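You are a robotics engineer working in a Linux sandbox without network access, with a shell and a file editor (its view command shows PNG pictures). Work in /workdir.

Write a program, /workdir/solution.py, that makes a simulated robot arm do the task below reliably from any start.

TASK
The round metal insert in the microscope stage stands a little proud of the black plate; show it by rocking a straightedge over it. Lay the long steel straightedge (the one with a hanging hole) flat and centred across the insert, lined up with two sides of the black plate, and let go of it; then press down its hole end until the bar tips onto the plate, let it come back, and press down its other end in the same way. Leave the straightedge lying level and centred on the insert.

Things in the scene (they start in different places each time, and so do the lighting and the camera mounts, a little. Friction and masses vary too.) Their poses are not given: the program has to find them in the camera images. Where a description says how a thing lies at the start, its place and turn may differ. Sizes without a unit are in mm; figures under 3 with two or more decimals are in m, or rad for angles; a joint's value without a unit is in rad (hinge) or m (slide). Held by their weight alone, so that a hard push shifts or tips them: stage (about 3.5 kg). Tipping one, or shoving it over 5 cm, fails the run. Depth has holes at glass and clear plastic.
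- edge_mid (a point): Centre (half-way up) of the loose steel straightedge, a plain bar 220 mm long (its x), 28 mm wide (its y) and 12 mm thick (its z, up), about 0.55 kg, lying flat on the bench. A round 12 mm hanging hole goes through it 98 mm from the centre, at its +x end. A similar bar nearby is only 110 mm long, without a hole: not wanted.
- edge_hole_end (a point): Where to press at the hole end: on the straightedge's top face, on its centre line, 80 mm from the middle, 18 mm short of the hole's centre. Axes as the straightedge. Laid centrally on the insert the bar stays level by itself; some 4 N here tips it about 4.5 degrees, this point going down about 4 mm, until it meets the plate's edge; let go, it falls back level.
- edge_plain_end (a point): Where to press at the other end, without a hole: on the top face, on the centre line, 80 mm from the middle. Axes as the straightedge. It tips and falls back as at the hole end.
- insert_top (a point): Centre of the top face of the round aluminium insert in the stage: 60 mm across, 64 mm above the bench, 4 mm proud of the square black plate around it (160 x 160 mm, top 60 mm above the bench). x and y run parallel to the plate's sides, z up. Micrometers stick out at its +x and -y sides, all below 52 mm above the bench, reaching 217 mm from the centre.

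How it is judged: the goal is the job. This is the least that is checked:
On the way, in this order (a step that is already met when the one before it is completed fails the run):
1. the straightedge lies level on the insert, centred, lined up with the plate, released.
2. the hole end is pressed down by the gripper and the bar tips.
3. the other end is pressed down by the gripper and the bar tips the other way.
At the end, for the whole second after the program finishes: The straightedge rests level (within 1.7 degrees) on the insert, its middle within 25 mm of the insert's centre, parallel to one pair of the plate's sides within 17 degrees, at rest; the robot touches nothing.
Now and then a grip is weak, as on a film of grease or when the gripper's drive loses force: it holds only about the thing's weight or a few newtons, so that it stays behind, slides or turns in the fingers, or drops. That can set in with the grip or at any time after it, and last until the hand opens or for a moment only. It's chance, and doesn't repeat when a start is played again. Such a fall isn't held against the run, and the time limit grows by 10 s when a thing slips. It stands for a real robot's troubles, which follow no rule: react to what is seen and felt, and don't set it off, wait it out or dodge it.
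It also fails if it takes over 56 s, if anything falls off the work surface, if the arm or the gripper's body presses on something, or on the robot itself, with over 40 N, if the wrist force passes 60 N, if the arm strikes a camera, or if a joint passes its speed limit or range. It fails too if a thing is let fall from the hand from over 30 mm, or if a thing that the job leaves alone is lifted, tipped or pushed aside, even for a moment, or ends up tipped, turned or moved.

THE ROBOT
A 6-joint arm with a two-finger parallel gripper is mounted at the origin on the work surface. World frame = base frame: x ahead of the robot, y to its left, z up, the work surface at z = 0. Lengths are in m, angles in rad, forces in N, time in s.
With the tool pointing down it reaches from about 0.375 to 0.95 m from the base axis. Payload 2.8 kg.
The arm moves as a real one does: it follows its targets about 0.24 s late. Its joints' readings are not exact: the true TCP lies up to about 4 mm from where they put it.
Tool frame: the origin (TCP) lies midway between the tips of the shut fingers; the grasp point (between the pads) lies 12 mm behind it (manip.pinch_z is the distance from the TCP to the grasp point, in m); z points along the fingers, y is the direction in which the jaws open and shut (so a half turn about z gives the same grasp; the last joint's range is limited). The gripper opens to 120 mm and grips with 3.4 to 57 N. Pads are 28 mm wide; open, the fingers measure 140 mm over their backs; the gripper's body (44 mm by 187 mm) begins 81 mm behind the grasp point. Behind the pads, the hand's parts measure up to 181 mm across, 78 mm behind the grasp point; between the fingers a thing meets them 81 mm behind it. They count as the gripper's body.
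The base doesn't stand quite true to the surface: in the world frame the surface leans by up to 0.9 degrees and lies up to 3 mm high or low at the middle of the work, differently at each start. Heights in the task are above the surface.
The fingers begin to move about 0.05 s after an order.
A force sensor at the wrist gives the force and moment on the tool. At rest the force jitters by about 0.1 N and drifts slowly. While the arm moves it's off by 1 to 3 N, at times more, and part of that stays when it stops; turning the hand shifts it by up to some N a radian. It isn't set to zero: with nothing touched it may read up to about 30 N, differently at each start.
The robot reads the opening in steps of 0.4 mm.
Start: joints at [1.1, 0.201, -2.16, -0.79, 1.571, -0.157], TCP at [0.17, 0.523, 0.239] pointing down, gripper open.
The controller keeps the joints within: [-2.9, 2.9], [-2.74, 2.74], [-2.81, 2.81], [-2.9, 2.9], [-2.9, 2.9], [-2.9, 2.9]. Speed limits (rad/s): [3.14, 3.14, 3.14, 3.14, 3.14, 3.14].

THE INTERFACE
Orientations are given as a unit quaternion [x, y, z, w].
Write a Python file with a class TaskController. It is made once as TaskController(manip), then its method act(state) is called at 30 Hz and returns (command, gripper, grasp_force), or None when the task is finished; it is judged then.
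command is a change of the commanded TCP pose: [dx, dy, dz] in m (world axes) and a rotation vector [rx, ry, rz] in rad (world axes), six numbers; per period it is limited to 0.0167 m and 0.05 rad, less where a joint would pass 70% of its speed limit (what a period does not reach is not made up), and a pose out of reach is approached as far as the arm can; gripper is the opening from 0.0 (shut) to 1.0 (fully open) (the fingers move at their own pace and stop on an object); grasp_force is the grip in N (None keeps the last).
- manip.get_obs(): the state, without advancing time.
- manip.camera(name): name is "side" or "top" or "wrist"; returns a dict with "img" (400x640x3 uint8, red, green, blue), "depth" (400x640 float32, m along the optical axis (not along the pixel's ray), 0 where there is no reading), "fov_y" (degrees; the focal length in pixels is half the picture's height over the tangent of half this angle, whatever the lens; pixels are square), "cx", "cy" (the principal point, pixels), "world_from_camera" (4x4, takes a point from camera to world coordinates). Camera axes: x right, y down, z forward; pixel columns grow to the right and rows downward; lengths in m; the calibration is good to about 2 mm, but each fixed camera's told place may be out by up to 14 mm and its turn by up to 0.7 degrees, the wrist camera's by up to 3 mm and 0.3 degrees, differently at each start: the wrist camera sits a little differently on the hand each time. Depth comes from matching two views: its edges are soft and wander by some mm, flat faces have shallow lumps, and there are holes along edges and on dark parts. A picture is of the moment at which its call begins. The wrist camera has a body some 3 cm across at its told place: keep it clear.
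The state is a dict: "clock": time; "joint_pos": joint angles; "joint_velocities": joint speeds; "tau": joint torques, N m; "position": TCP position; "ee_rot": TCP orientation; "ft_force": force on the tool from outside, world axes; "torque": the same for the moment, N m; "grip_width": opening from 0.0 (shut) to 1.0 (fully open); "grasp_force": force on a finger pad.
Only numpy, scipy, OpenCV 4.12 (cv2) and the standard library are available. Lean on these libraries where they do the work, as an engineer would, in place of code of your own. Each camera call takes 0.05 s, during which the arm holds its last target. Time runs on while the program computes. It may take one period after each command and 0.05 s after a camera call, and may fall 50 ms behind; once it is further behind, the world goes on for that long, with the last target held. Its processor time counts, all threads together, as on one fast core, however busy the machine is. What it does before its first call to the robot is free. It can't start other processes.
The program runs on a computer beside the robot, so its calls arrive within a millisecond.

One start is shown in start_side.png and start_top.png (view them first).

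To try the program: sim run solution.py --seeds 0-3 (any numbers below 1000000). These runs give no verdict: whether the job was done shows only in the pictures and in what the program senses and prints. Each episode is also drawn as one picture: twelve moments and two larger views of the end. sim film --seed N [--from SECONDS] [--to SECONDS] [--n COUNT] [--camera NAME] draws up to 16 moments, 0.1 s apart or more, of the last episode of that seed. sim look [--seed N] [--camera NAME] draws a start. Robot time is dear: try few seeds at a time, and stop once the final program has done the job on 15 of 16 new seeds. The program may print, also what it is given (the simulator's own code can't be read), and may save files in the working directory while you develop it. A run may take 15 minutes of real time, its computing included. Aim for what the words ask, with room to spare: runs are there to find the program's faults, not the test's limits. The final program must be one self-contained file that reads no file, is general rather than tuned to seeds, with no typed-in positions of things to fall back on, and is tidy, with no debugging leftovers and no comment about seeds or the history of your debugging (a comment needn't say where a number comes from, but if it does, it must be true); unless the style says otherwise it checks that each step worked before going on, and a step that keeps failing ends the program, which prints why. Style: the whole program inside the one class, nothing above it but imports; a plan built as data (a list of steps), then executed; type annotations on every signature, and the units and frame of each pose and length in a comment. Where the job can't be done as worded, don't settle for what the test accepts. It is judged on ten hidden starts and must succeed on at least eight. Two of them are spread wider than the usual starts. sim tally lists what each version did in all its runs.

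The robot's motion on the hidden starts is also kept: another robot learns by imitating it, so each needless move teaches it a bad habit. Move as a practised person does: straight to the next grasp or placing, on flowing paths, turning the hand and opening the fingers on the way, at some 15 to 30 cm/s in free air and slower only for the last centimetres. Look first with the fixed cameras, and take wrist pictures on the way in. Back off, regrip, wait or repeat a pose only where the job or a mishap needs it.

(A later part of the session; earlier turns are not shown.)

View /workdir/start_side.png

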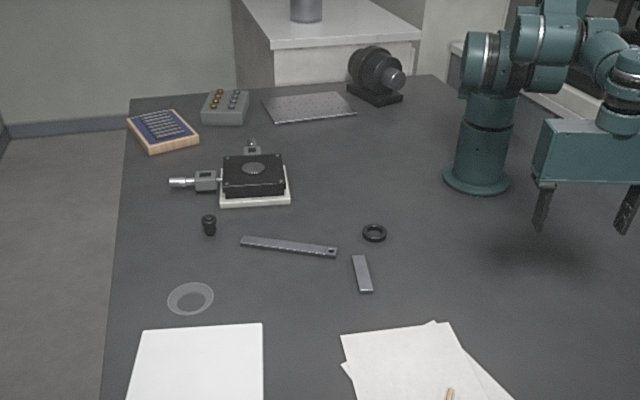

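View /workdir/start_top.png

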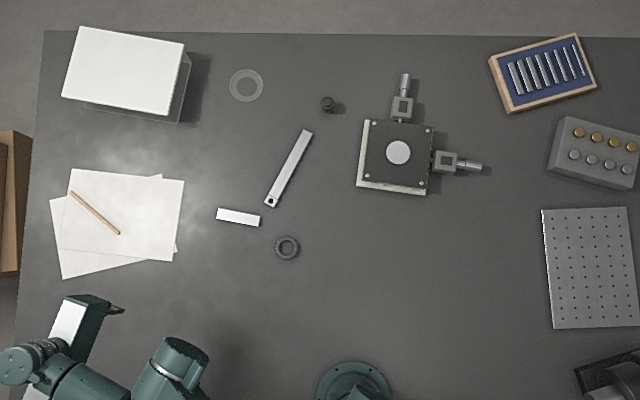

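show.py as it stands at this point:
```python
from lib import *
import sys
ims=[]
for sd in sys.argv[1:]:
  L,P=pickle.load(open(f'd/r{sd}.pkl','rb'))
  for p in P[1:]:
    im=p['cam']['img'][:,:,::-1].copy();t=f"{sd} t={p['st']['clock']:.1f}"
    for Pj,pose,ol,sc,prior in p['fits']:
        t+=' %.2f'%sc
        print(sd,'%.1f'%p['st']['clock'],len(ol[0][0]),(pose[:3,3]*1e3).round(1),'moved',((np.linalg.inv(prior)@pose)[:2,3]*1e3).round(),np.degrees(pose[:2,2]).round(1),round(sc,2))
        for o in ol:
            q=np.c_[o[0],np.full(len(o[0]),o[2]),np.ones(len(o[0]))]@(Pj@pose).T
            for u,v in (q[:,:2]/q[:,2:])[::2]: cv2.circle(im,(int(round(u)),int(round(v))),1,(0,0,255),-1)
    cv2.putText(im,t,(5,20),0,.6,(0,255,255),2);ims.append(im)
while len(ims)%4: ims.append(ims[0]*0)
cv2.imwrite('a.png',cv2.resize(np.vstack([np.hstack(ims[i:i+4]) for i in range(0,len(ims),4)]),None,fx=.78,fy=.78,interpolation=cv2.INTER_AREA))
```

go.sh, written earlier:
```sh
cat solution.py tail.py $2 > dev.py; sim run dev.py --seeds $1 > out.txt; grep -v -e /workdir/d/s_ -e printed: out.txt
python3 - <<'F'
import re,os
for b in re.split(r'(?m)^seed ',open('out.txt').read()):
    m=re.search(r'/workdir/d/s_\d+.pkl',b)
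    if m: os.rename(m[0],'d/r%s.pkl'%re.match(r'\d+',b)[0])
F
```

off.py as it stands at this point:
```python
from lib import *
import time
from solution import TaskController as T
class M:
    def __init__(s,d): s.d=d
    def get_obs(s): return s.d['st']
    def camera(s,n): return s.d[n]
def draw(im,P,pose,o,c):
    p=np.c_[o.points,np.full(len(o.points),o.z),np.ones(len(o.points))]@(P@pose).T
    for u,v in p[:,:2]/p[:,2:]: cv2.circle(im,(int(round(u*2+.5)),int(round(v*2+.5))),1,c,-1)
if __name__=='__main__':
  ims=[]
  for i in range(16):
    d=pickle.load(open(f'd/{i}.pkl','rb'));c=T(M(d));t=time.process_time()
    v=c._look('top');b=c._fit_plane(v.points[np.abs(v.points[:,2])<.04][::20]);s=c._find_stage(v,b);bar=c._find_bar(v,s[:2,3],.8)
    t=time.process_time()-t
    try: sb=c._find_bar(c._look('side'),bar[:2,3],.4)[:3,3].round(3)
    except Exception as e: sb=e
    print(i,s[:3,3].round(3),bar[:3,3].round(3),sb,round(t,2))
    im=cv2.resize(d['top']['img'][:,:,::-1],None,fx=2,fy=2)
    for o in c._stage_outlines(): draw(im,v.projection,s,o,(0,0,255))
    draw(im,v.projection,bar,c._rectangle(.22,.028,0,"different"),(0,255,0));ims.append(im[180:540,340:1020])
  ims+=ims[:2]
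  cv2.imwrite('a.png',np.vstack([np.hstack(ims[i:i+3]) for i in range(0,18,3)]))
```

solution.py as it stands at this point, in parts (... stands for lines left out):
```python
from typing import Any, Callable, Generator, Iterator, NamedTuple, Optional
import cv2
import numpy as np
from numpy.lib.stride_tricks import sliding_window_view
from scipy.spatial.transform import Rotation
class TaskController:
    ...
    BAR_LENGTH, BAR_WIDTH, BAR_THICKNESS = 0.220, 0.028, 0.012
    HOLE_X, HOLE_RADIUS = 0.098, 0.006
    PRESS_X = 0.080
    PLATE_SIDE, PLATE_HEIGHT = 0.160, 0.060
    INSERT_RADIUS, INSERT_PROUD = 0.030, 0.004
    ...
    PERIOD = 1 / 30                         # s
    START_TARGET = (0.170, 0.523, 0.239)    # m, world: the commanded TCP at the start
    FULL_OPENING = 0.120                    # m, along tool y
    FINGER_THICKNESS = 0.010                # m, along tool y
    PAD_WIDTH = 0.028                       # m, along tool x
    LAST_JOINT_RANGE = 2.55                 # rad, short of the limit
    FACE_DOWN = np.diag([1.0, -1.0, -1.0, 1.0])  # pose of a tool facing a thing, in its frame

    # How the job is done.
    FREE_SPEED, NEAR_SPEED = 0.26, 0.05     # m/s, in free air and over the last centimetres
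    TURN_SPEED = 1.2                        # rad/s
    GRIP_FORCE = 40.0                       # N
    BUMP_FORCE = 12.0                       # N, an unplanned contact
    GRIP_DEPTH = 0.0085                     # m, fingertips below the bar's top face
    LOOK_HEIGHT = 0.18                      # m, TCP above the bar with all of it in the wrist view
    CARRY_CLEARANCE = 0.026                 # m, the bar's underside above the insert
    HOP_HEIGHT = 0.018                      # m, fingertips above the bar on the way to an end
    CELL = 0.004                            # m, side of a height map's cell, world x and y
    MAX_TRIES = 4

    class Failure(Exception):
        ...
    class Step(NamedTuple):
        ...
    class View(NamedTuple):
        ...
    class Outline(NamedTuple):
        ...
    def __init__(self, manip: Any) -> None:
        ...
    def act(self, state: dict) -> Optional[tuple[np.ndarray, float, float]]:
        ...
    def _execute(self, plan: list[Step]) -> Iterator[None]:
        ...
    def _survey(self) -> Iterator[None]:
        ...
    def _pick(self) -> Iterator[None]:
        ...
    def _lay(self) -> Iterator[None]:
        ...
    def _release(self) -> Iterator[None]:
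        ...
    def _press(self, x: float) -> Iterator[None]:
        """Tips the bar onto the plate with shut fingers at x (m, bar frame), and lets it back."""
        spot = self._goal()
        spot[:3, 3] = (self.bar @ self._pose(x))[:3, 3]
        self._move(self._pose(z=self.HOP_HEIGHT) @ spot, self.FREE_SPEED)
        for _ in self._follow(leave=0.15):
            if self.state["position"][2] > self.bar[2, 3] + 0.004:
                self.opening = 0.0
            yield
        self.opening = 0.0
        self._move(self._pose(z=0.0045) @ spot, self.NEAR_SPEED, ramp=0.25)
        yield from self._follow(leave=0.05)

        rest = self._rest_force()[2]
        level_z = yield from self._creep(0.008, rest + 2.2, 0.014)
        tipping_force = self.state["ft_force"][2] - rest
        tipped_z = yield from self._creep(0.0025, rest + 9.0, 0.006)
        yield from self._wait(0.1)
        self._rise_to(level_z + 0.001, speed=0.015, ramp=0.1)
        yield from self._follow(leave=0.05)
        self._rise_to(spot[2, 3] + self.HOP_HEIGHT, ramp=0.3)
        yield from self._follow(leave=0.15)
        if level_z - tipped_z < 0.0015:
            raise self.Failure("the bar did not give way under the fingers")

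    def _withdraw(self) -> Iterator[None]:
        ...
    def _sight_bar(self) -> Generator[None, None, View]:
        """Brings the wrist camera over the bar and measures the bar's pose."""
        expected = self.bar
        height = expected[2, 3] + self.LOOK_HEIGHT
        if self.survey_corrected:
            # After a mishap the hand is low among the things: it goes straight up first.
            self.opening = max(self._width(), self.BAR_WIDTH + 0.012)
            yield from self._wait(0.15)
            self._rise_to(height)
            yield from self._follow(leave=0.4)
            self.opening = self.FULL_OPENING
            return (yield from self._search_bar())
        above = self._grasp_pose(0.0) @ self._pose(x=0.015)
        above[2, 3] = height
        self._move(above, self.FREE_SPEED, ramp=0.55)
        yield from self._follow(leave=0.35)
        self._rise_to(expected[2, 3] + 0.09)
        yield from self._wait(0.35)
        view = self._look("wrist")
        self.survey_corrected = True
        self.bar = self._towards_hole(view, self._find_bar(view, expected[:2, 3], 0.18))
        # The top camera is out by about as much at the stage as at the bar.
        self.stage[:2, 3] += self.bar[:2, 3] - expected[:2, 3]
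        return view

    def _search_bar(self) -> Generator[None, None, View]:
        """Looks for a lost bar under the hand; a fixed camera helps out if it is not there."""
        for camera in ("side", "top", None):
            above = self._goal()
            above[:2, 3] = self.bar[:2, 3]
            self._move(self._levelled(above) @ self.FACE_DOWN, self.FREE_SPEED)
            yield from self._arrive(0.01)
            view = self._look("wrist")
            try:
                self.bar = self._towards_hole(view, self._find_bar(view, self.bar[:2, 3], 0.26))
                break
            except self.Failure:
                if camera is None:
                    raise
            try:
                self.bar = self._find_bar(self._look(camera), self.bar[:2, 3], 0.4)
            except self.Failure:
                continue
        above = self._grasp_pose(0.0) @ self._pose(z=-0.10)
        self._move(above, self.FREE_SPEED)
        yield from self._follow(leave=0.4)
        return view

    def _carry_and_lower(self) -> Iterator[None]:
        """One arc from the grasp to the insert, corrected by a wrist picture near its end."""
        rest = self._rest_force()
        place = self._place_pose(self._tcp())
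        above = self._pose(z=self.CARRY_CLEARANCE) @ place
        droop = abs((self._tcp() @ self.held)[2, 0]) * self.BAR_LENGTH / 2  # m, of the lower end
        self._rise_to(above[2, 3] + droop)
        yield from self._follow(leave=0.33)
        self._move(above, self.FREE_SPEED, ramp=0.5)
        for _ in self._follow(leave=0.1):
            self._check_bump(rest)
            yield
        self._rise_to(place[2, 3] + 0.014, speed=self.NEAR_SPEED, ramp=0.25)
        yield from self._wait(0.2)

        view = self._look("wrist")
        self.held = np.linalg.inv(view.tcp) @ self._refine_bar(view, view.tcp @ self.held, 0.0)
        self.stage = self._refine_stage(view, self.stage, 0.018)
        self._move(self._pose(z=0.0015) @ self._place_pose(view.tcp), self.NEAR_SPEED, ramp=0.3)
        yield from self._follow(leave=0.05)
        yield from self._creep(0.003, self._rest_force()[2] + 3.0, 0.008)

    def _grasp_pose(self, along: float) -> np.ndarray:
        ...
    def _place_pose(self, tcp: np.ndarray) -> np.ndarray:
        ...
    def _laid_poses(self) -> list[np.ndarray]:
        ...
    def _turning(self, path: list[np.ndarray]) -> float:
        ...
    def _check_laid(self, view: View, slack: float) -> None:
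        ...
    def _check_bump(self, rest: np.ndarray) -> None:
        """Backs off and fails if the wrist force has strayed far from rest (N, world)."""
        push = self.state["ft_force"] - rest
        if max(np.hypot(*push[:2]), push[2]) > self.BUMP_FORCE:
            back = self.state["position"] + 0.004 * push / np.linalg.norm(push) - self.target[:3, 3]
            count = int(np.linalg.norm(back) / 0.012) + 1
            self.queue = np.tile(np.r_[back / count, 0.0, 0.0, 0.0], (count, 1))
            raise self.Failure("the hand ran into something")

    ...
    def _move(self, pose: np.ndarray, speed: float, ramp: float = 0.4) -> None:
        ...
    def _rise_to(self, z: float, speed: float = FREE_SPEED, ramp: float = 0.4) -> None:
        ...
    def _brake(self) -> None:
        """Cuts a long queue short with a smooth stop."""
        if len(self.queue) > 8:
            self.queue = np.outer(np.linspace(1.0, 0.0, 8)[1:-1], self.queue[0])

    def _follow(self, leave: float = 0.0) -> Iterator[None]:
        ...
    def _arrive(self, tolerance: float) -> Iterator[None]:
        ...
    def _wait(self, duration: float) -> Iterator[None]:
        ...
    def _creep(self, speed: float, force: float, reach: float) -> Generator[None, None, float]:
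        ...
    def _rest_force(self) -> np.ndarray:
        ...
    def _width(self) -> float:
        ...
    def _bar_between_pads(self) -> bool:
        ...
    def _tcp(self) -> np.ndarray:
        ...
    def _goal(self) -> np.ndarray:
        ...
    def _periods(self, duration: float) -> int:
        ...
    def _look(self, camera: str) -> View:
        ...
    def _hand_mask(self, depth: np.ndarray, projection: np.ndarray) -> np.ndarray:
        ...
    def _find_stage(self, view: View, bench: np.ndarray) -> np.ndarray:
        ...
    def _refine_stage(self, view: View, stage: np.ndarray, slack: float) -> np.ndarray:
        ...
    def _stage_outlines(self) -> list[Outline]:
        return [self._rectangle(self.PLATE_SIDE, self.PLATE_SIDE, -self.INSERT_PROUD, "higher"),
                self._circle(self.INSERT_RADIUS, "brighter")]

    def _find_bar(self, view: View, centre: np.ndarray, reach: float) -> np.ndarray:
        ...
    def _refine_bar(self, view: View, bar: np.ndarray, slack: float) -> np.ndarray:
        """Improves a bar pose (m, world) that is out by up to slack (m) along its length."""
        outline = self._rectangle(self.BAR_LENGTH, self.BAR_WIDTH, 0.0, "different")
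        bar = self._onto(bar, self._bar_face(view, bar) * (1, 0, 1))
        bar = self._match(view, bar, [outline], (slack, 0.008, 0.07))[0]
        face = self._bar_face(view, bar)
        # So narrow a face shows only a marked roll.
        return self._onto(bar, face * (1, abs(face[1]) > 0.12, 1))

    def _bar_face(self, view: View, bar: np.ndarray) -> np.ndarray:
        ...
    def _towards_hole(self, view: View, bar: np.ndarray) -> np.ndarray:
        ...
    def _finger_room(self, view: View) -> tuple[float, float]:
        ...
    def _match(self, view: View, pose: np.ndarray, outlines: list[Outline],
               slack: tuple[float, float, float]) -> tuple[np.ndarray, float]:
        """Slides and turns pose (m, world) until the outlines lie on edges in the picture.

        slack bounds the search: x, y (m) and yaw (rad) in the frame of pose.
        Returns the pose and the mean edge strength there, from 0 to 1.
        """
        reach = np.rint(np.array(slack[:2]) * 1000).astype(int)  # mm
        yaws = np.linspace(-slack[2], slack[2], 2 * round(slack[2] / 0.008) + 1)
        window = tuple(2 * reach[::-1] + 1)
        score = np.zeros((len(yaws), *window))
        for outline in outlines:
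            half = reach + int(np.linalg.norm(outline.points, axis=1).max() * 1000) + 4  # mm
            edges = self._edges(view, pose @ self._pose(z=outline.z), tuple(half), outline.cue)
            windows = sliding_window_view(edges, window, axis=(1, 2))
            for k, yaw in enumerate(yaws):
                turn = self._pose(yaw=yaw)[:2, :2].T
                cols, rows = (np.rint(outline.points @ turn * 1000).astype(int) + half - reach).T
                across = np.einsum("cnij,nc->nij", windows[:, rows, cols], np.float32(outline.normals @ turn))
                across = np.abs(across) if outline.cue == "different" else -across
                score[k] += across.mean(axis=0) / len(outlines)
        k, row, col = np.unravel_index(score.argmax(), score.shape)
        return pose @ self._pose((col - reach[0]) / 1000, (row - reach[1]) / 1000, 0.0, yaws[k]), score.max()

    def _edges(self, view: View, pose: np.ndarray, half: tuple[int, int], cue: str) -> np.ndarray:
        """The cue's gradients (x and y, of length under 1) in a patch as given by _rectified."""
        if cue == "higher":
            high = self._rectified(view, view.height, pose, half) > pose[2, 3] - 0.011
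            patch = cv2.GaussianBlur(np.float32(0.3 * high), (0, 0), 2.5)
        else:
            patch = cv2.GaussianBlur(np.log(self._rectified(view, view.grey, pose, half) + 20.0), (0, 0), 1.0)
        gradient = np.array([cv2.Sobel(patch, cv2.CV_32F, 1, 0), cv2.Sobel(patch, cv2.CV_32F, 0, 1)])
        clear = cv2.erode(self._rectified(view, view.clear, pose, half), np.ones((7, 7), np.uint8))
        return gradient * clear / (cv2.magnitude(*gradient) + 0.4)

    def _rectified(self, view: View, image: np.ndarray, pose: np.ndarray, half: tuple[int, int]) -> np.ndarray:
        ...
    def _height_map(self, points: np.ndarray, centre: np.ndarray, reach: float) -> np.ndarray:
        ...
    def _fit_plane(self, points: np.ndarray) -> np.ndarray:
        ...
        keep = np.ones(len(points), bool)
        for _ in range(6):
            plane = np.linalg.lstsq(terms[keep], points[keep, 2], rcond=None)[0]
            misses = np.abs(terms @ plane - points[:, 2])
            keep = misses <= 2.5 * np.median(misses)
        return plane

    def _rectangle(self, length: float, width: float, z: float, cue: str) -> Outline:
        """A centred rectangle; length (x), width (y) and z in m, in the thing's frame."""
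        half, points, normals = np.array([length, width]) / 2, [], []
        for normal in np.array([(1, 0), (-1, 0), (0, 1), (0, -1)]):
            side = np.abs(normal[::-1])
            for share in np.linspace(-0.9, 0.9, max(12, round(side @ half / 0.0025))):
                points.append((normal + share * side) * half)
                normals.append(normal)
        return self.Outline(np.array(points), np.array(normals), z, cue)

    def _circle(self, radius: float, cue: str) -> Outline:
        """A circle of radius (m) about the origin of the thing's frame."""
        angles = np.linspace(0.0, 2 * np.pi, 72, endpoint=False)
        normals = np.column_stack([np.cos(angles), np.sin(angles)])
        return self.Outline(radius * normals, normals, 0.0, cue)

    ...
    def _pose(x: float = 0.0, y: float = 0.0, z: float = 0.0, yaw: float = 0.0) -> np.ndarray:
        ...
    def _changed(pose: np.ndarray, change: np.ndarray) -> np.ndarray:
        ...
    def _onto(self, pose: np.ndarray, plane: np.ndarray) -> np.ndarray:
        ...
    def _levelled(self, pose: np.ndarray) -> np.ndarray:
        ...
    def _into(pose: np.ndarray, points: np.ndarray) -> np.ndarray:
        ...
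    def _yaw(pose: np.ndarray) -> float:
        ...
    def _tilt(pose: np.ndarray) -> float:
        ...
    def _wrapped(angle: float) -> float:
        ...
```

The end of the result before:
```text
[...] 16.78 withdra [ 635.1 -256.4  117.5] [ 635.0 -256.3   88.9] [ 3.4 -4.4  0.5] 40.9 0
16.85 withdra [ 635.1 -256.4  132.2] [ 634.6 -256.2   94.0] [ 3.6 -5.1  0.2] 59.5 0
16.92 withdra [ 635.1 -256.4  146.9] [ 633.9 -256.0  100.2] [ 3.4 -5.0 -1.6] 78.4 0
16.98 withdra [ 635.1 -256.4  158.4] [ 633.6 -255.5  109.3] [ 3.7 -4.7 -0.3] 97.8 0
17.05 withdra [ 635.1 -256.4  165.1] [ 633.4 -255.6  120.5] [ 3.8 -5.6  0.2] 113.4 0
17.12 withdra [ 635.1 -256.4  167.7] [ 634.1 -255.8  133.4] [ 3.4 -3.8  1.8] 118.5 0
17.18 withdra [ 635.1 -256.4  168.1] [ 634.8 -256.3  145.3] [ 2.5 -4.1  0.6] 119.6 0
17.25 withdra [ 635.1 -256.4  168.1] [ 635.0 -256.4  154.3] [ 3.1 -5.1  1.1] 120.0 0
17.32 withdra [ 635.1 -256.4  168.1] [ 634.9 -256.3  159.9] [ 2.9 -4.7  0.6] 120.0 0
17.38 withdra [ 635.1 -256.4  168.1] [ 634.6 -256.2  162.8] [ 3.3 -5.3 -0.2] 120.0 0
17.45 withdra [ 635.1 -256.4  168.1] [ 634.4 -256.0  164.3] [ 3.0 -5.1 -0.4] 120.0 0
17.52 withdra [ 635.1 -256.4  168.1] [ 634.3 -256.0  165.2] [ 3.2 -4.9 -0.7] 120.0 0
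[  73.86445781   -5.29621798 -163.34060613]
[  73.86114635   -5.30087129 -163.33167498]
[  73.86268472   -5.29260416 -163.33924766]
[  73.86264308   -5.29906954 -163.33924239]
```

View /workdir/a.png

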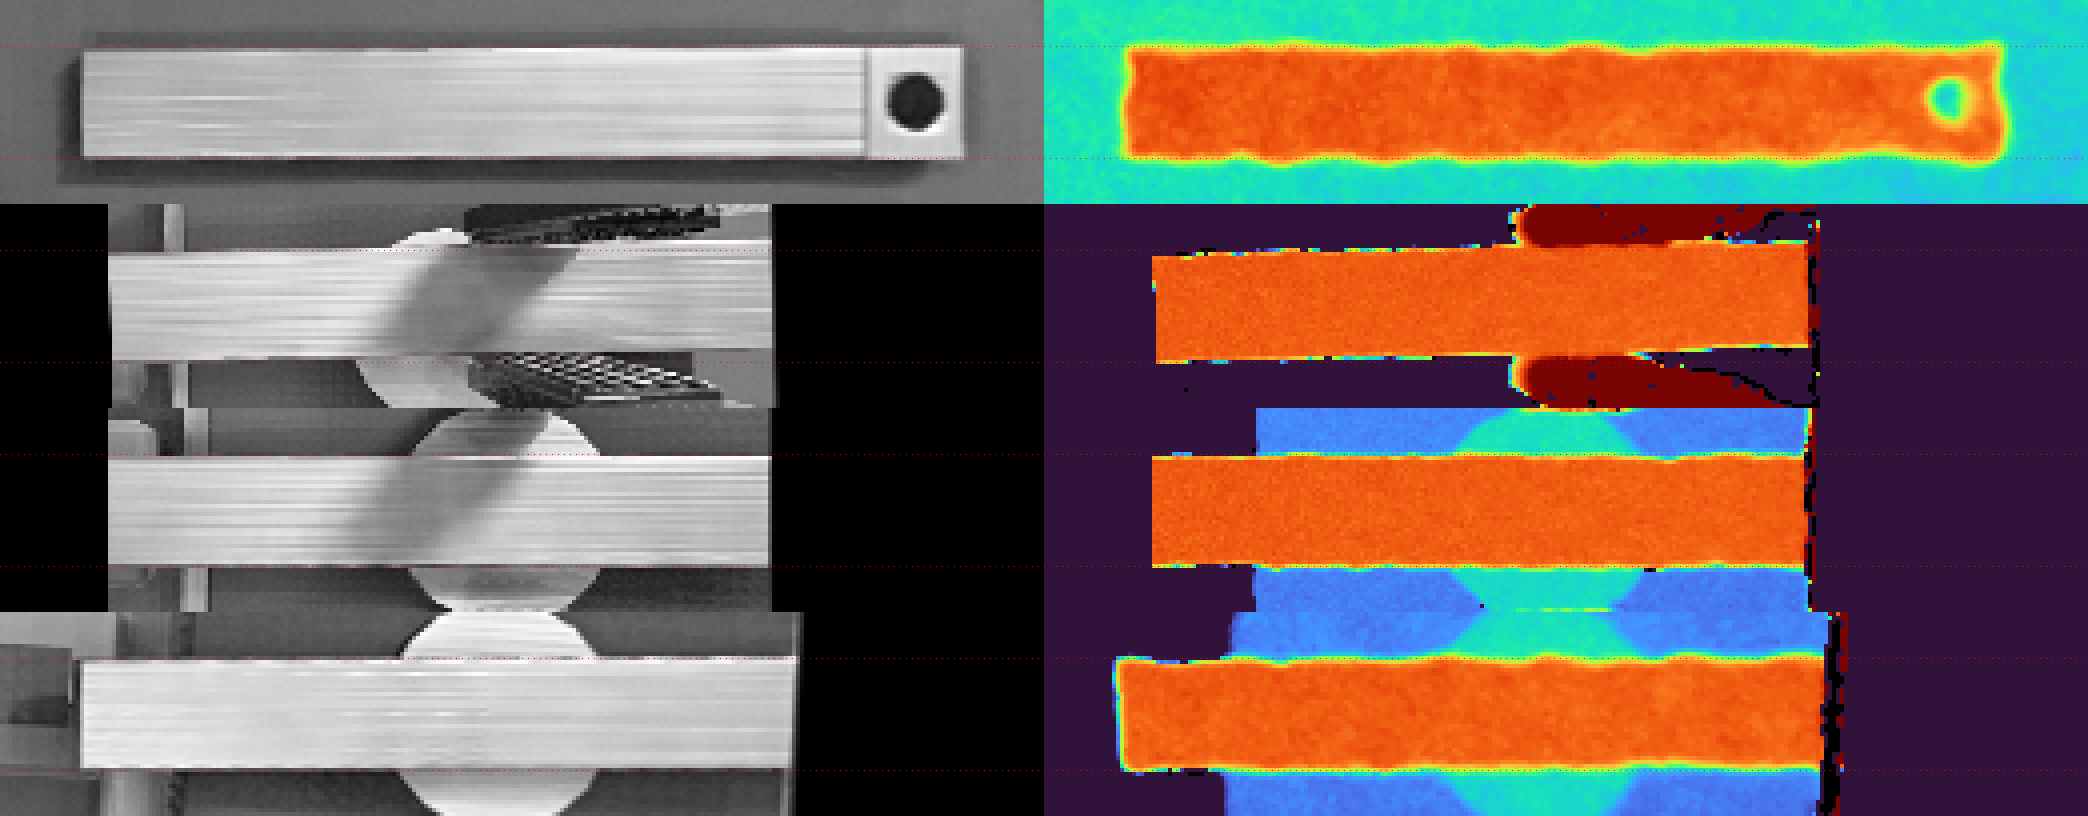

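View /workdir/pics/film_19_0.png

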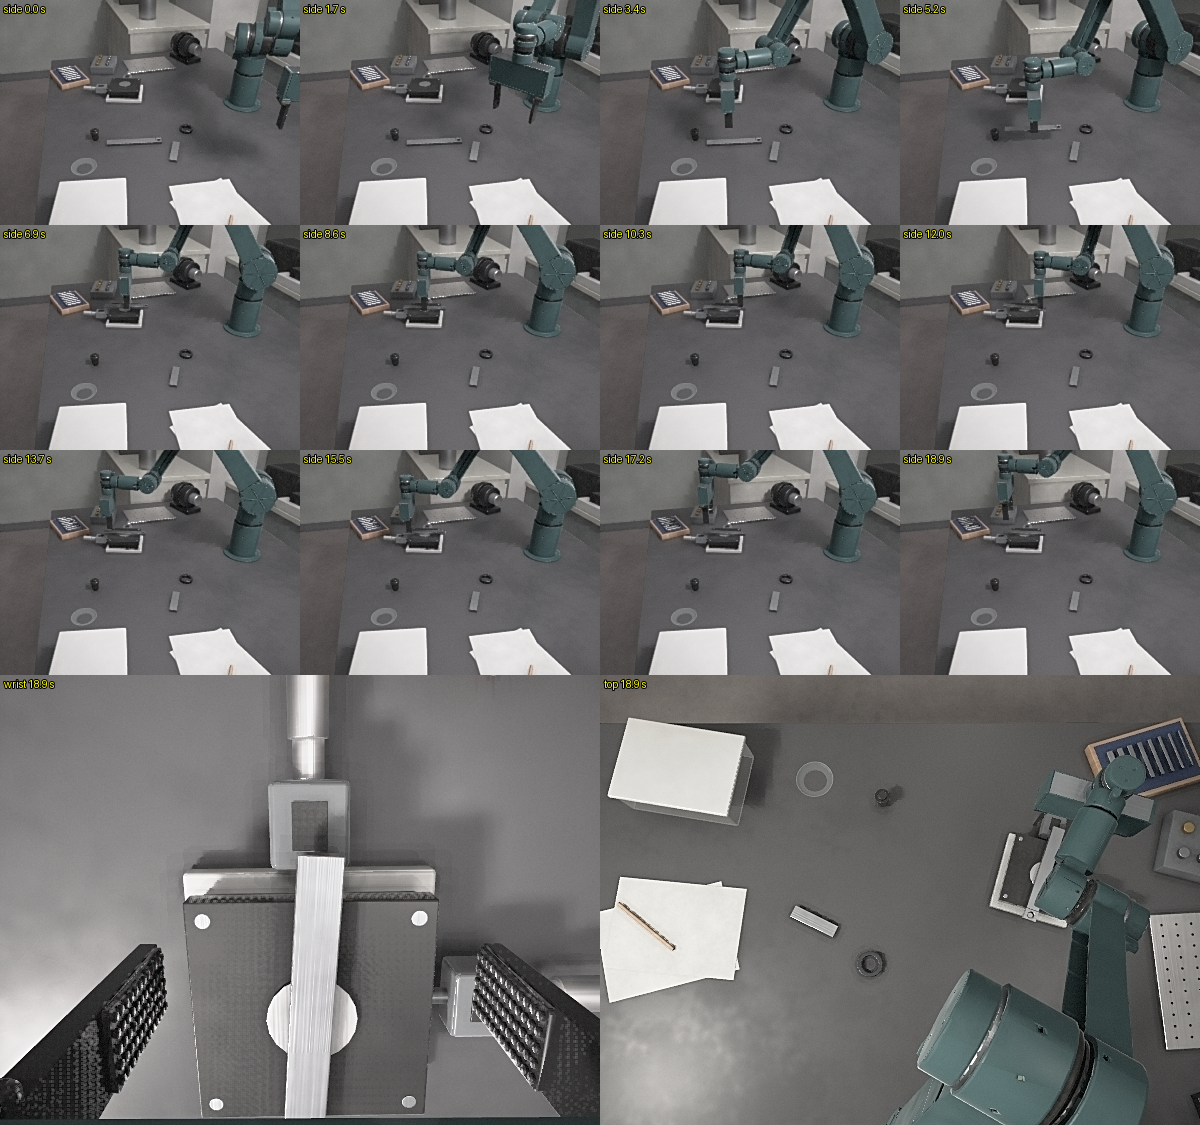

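```bash
cd /workdir; cat > ed.py <<'E'
class Ed:
    def __enter__(s): s.s=open('solution.py').read(); return s
    def __call__(s,a,b):
        assert s.s.count(a)==1,(s.s.count(a),a)
        s.s=s.s.replace(a,b)
    def between(s,a,b,new):
        i=s.s.index(a);j=s.s.index(b,i);s.s=s.s[:i]+new+s.s[j:]
    def __exit__(s,t,*a):
        if t is None: open('solution.py','w').write(s.s)
E
python3 - <<'E'
from ed import Ed
with Ed() as r:
    r("""        return [self._rectangle(self.PLATE_SIDE, self.PLATE_SIDE, -self.INSERT_PROUD, "higher"),
""","""        return [*self._block(self.PLATE_SIDE, self.PLATE_SIDE, -self.INSERT_PROUD),
""")
    r("""        outline = self._rectangle(self.BAR_LENGTH, self.BAR_WIDTH, 0.0, "different")\n""","")
    r("bar, [outline], (slack","bar, self._block(self.BAR_LENGTH, self.BAR_WIDTH, 0.0), (slack")
    r.between("    def _rectangle","    def _circle",'''    def _block(self, length: float, width: float, z: float) -> list[Outline]:
        """A raised rectangle in depth and in shade; length (x), width (y), z: m, the thing's frame."""
        normals = np.repeat([(1, 0), (-1, 0), (0, 1), (0, -1)], 20, axis=0)
        shares = np.tile(np.linspace(-0.85, 0.85, 20), 4)[:, None]
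        points = (normals + shares * normals[:, ::-1]) * (length / 2, width / 2)
        return [self.Outline(points, normals, z, cue) for cue in ("higher", "different")]

''')
    r("""            edges = self._edges(view, pose @ self._pose(z=outline.z), tuple(half), outline.cue)
            windows = sliding_window_view(edges, window, axis=(1, 2))
""","""            plane = pose @ self._pose(z=outline.z)
            clear = cv2.erode(self._rectified(view, view.clear, plane, tuple(half)), np.ones((9, 9), np.uint8))
            edges = self._edges(view, plane, tuple(half), outline.cue) * clear
            windows = sliding_window_view(edges, window, axis=(1, 2))
            # Points hidden at the outset never count, or the fit would drift to bring them into view.
            cols, rows = (np.rint(outline.points * 1000).astype(int) + half).T
            normals = outline.normals * clear[rows, cols, None]
""")
    r("np.float32(outline.normals @ turn)","np.float32(normals @ turn)")
    r("""        clear = cv2.erode(self._rectified(view, view.clear, pose, half), np.ones((7, 7), np.uint8))
        return gradient * clear /""","""        return gradient /""")
    r("pose[2, 3] - 0.011","pose[2, 3] - 0.007")
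    r.between("        rest = self._rest_force()[2]\n        level_z","        if level_z",'''        # The force steps up at the touch, stays level while the bar tips, and climbs on the plate.
        rest = self._rest_force()[2]
        level_z = yield from self._creep(0.010, rest + self.TOUCH_FORCE, 0.014)
        tipped_z = yield from self._creep(0.003, rest + self.TIPPED_FORCE, 0.010)
        self._rise_to(spot[2, 3] + self.HOP_HEIGHT, speed=self.NEAR_SPEED, ramp=0.3)
        yield from self._follow(leave=0.15)
''')
    r("""    BUMP_FORCE = 12.0 ""","""    TOUCH_FORCE, TIPPED_FORCE = 1.5, 8.5    # N, fingers on the bar, and the bar on the plate
    BUMP_FORCE = 12.0 """)
    r("GRIP_FORCE = 40.0","GRIP_FORCE = 32.0")
    r("LOOK_HEIGHT = 0.18 ","LOOK_HEIGHT = 0.20 ")
    r("self._grasp_pose(0.0) @ self._pose(x=0.015)","self._grasp_pose(0.0)")
    r("""self.NEAR_SPEED, ramp=0.3)
        yield from self._follow(leave=0.05)
        yield from self._creep(0.003""","""self.NEAR_SPEED, ramp=0.3)
        for _ in self._follow(leave=0.05):
            self._check_bump(rest)
            yield
        yield from self._creep(0.003""")
    r('''        """Cuts a long queue short with a smooth stop."""
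        if len(self.queue) > 8:
            self.queue = np.outer(np.linspace(1.0, 0.0, 8)[1:-1], self.queue[0])
''','''        """Brings the arm to a smooth stop, and takes back at once any descent it still lags behind."""
        self.queue = np.outer(np.linspace(1.0, 0.0, 8)[1:-1], self.queue[:1].sum(axis=0))
        self.queue[:, 2] = 0.0
        self.queue[:3, 2] = np.clip((self.state["position"][2] + 0.005 - self.target[2, 3]) / 3, 0.0, 0.015)
''')
    r.between('        """Backs off and fails if','            raise self.Failure("the hand ran','''        """Fails, without coasting on, if the wrist force has strayed far from rest (N, world)."""
        push = self.state["ft_force"] - rest
        if max(np.hypot(*push[:2]), push[2]) > self.BUMP_FORCE:
            back = (self.state["position"] - self.target[:3, 3])[:2]  # m, world, to where the arm is
            self.queue = np.zeros((1, 6))
            self.queue[0, :2] = back / max(3.0, np.linalg.norm(back) / 0.015)
''')
E
sed -i 's/c._rectangle(.22,.028,0,"different")/c._block(.22,.028,0)[0]/' off.py;  OMP_NUM_THREADS=1 python3 off.py; bash go.sh 1-5; python3 show.py 1 2 3 4 5 >/dev/null
```

View /workdir/a.png

```text
0 [ 0.561 -0.228  0.073] [0.607 0.187 0.025] the straightedge is not to be seen 0.25
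1 [ 0.594 -0.162  0.05 ] [ 0.607  0.116 -0.   ] [0.614 0.095 0.006] 0.21
2 [ 0.614 -0.144  0.071] [0.559 0.347 0.026] [0.562 0.353 0.001] 0.19
3 [ 0.544 -0.094  0.073] [0.682 0.17  0.02 ] [0.682 0.185 0.018] 0.2
4 [ 0.67  -0.132  0.054] [0.563 0.25  0.002] [0.571 0.245 0.003] 0.2
5 [ 0.546 -0.188  0.049] [0.511 0.111 0.001] [0.516 0.115 0.007] 0.2
6 [ 0.488 -0.083  0.074] [0.473 0.255 0.021] [0.482 0.283 0.018] 0.22
7 [ 0.474 -0.06   0.068] [0.63  0.176 0.021] [0.638 0.19  0.018] 0.19
8 [ 0.636 -0.046  0.071] [0.541 0.312 0.018] [0.533 0.306 0.016] 0.21
9 [ 0.652 -0.249  0.067] [0.465 0.304 0.013] [ 0.456  0.308 -0.005] 0.24
10 [ 0.514 -0.219  0.058] [0.563 0.367 0.013] [0.563 0.381 0.013] 0.22
11 [ 0.592 -0.172  0.057] [0.441 0.221 0.002] [0.47  0.217 0.012] 0.25
12 [ 0.627 -0.177  0.059] [0.553 0.34  0.006] [0.556 0.338 0.02 ] 0.21
13 [ 0.618 -0.111  0.07 ] [0.606 0.186 0.02 ] [0.593 0.181 0.018] 0.23
14 [ 0.628 -0.058  0.065] [0.578 0.318 0.01 ] [0.591 0.306 0.009] 0.23
15 [ 0.497 -0.144  0.058] [0.419 0.259 0.013] [0.415 0.263 0.009] 0.25
seed 1: ran (17.87 s, 0.15 s of it while the program computed)
  peaks (forces smoothed over 0.04 s; joint_speed as a share of its limit): {'wrist_N': 12.05, 'joint_speed': 0.3}
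    Done: the straightedge rocked both ways and lies level on the insert.
    lay 7.30-8.20 dz-0.1 | LAID [-0.4 -0.4 11.9] tilt0.1 skew-0.9 | press h 9.75-10.48 dz-0.9 | press h 10.48-11.22 dz-4.0 | press p 13.18-14.02 dz-1.1 | press p 14.02-14.88 dz-4.4 | LAID [-0.5 -0.4 11.9] tilt0.0 skew-0.9
seed 2: ran (17.82 s, 0.17 s of it while the program computed)
  peaks (forces smoothed over 0.04 s; joint_speed as a share of its limit): {'wrist_N': 11.96, 'joint_speed': 0.24}
    Done: the straightedge rocked both ways and lies level on the insert.
    lay 7.49-8.39 dz-0.2 | LAID [ 0.9 -1.4 11.9] tilt-0.1 skew0.0 | press h 9.94-10.64 dz-0.6 | press h 10.64-11.24 dz-3.7 | press p 13.21-13.94 dz-0.4 | press p 13.94-14.84 dz-3.4 | LAID [ 0.9 -2.4 11.9] tilt-0.0 skew0.0
seed 3: ran (17.83 s, 0.15 s of it while the program computed)
  peaks (forces smoothed over 0.04 s; joint_speed as a share of its limit): {'wrist_N': 12.97, 'joint_speed': 0.24}
    Done: the straightedge rocked both ways and lies level on the insert.
    lay 7.47-8.20 dz0.2 | LAID [-1.1 -1.4 11.9] tilt-0.0 skew0.9 | press h 9.75-10.65 dz-1.9 | press h 10.65-11.38 dz-4.9 | press p 13.38-14.15 dz-1.2 | press p 14.15-14.82 dz-4.3 | LAID [-1.  -1.3 11.9] tilt-0.0 skew0.5
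seed 4: ran (17.05 s, 0.17 s of it while the program computed)
  peaks (forces smoothed over 0.04 s; joint_speed as a share of its limit): {'wrist_N': 20.27, 'joint_speed': 0.34}
    Done: the straightedge rocked both ways and lies level on the insert.
    lay 7.35-8.18 dz0.3 | LAID [-0.  -2.5 12.1] tilt-0.1 skew1.3 | press h 9.73-10.17 dz2.4 | press h 10.17-10.90 dz-0.7 | press p 12.83-13.27 dz3.4 | press p 13.27-14.13 dz0.3 | LAID [ 1.  -2.5 12. ] tilt-0.1 skew1.3
seed 5: ran (17.27 s, 0.16 s of it while the program computed)
  peaks (forces smoothed over 0.04 s; joint_speed as a share of its limit): {'wrist_N': 11.47, 'joint_speed': 0.29}
    Done: the straightedge rocked both ways and lies level on the insert.
    lay 7.21-8.11 dz-0.1 | LAID [-0.3 -1.6 11.9] tilt0.0 skew0.0 | press h 9.66-10.22 dz1.9 | press h 10.22-10.99 dz-1.7 | press p 12.93-13.53 dz-0.0 | press p 13.53-14.32 dz-3.1 | LAID [-1.3 -0.6 11.9] tilt-0.0 skew0.0
seed 1 drawn, picture: /workdir/pics/film_24_1.png
seed 2 drawn, picture: /workdir/pics/film_24_2.png
seed 3 drawn, picture: /workdir/pics/film_24_3.png
seed 4 drawn, picture: /workdir/pics/film_24_4.png
seed 5 drawn, picture: /workdir/pics/film_24_5.png
5 run
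```

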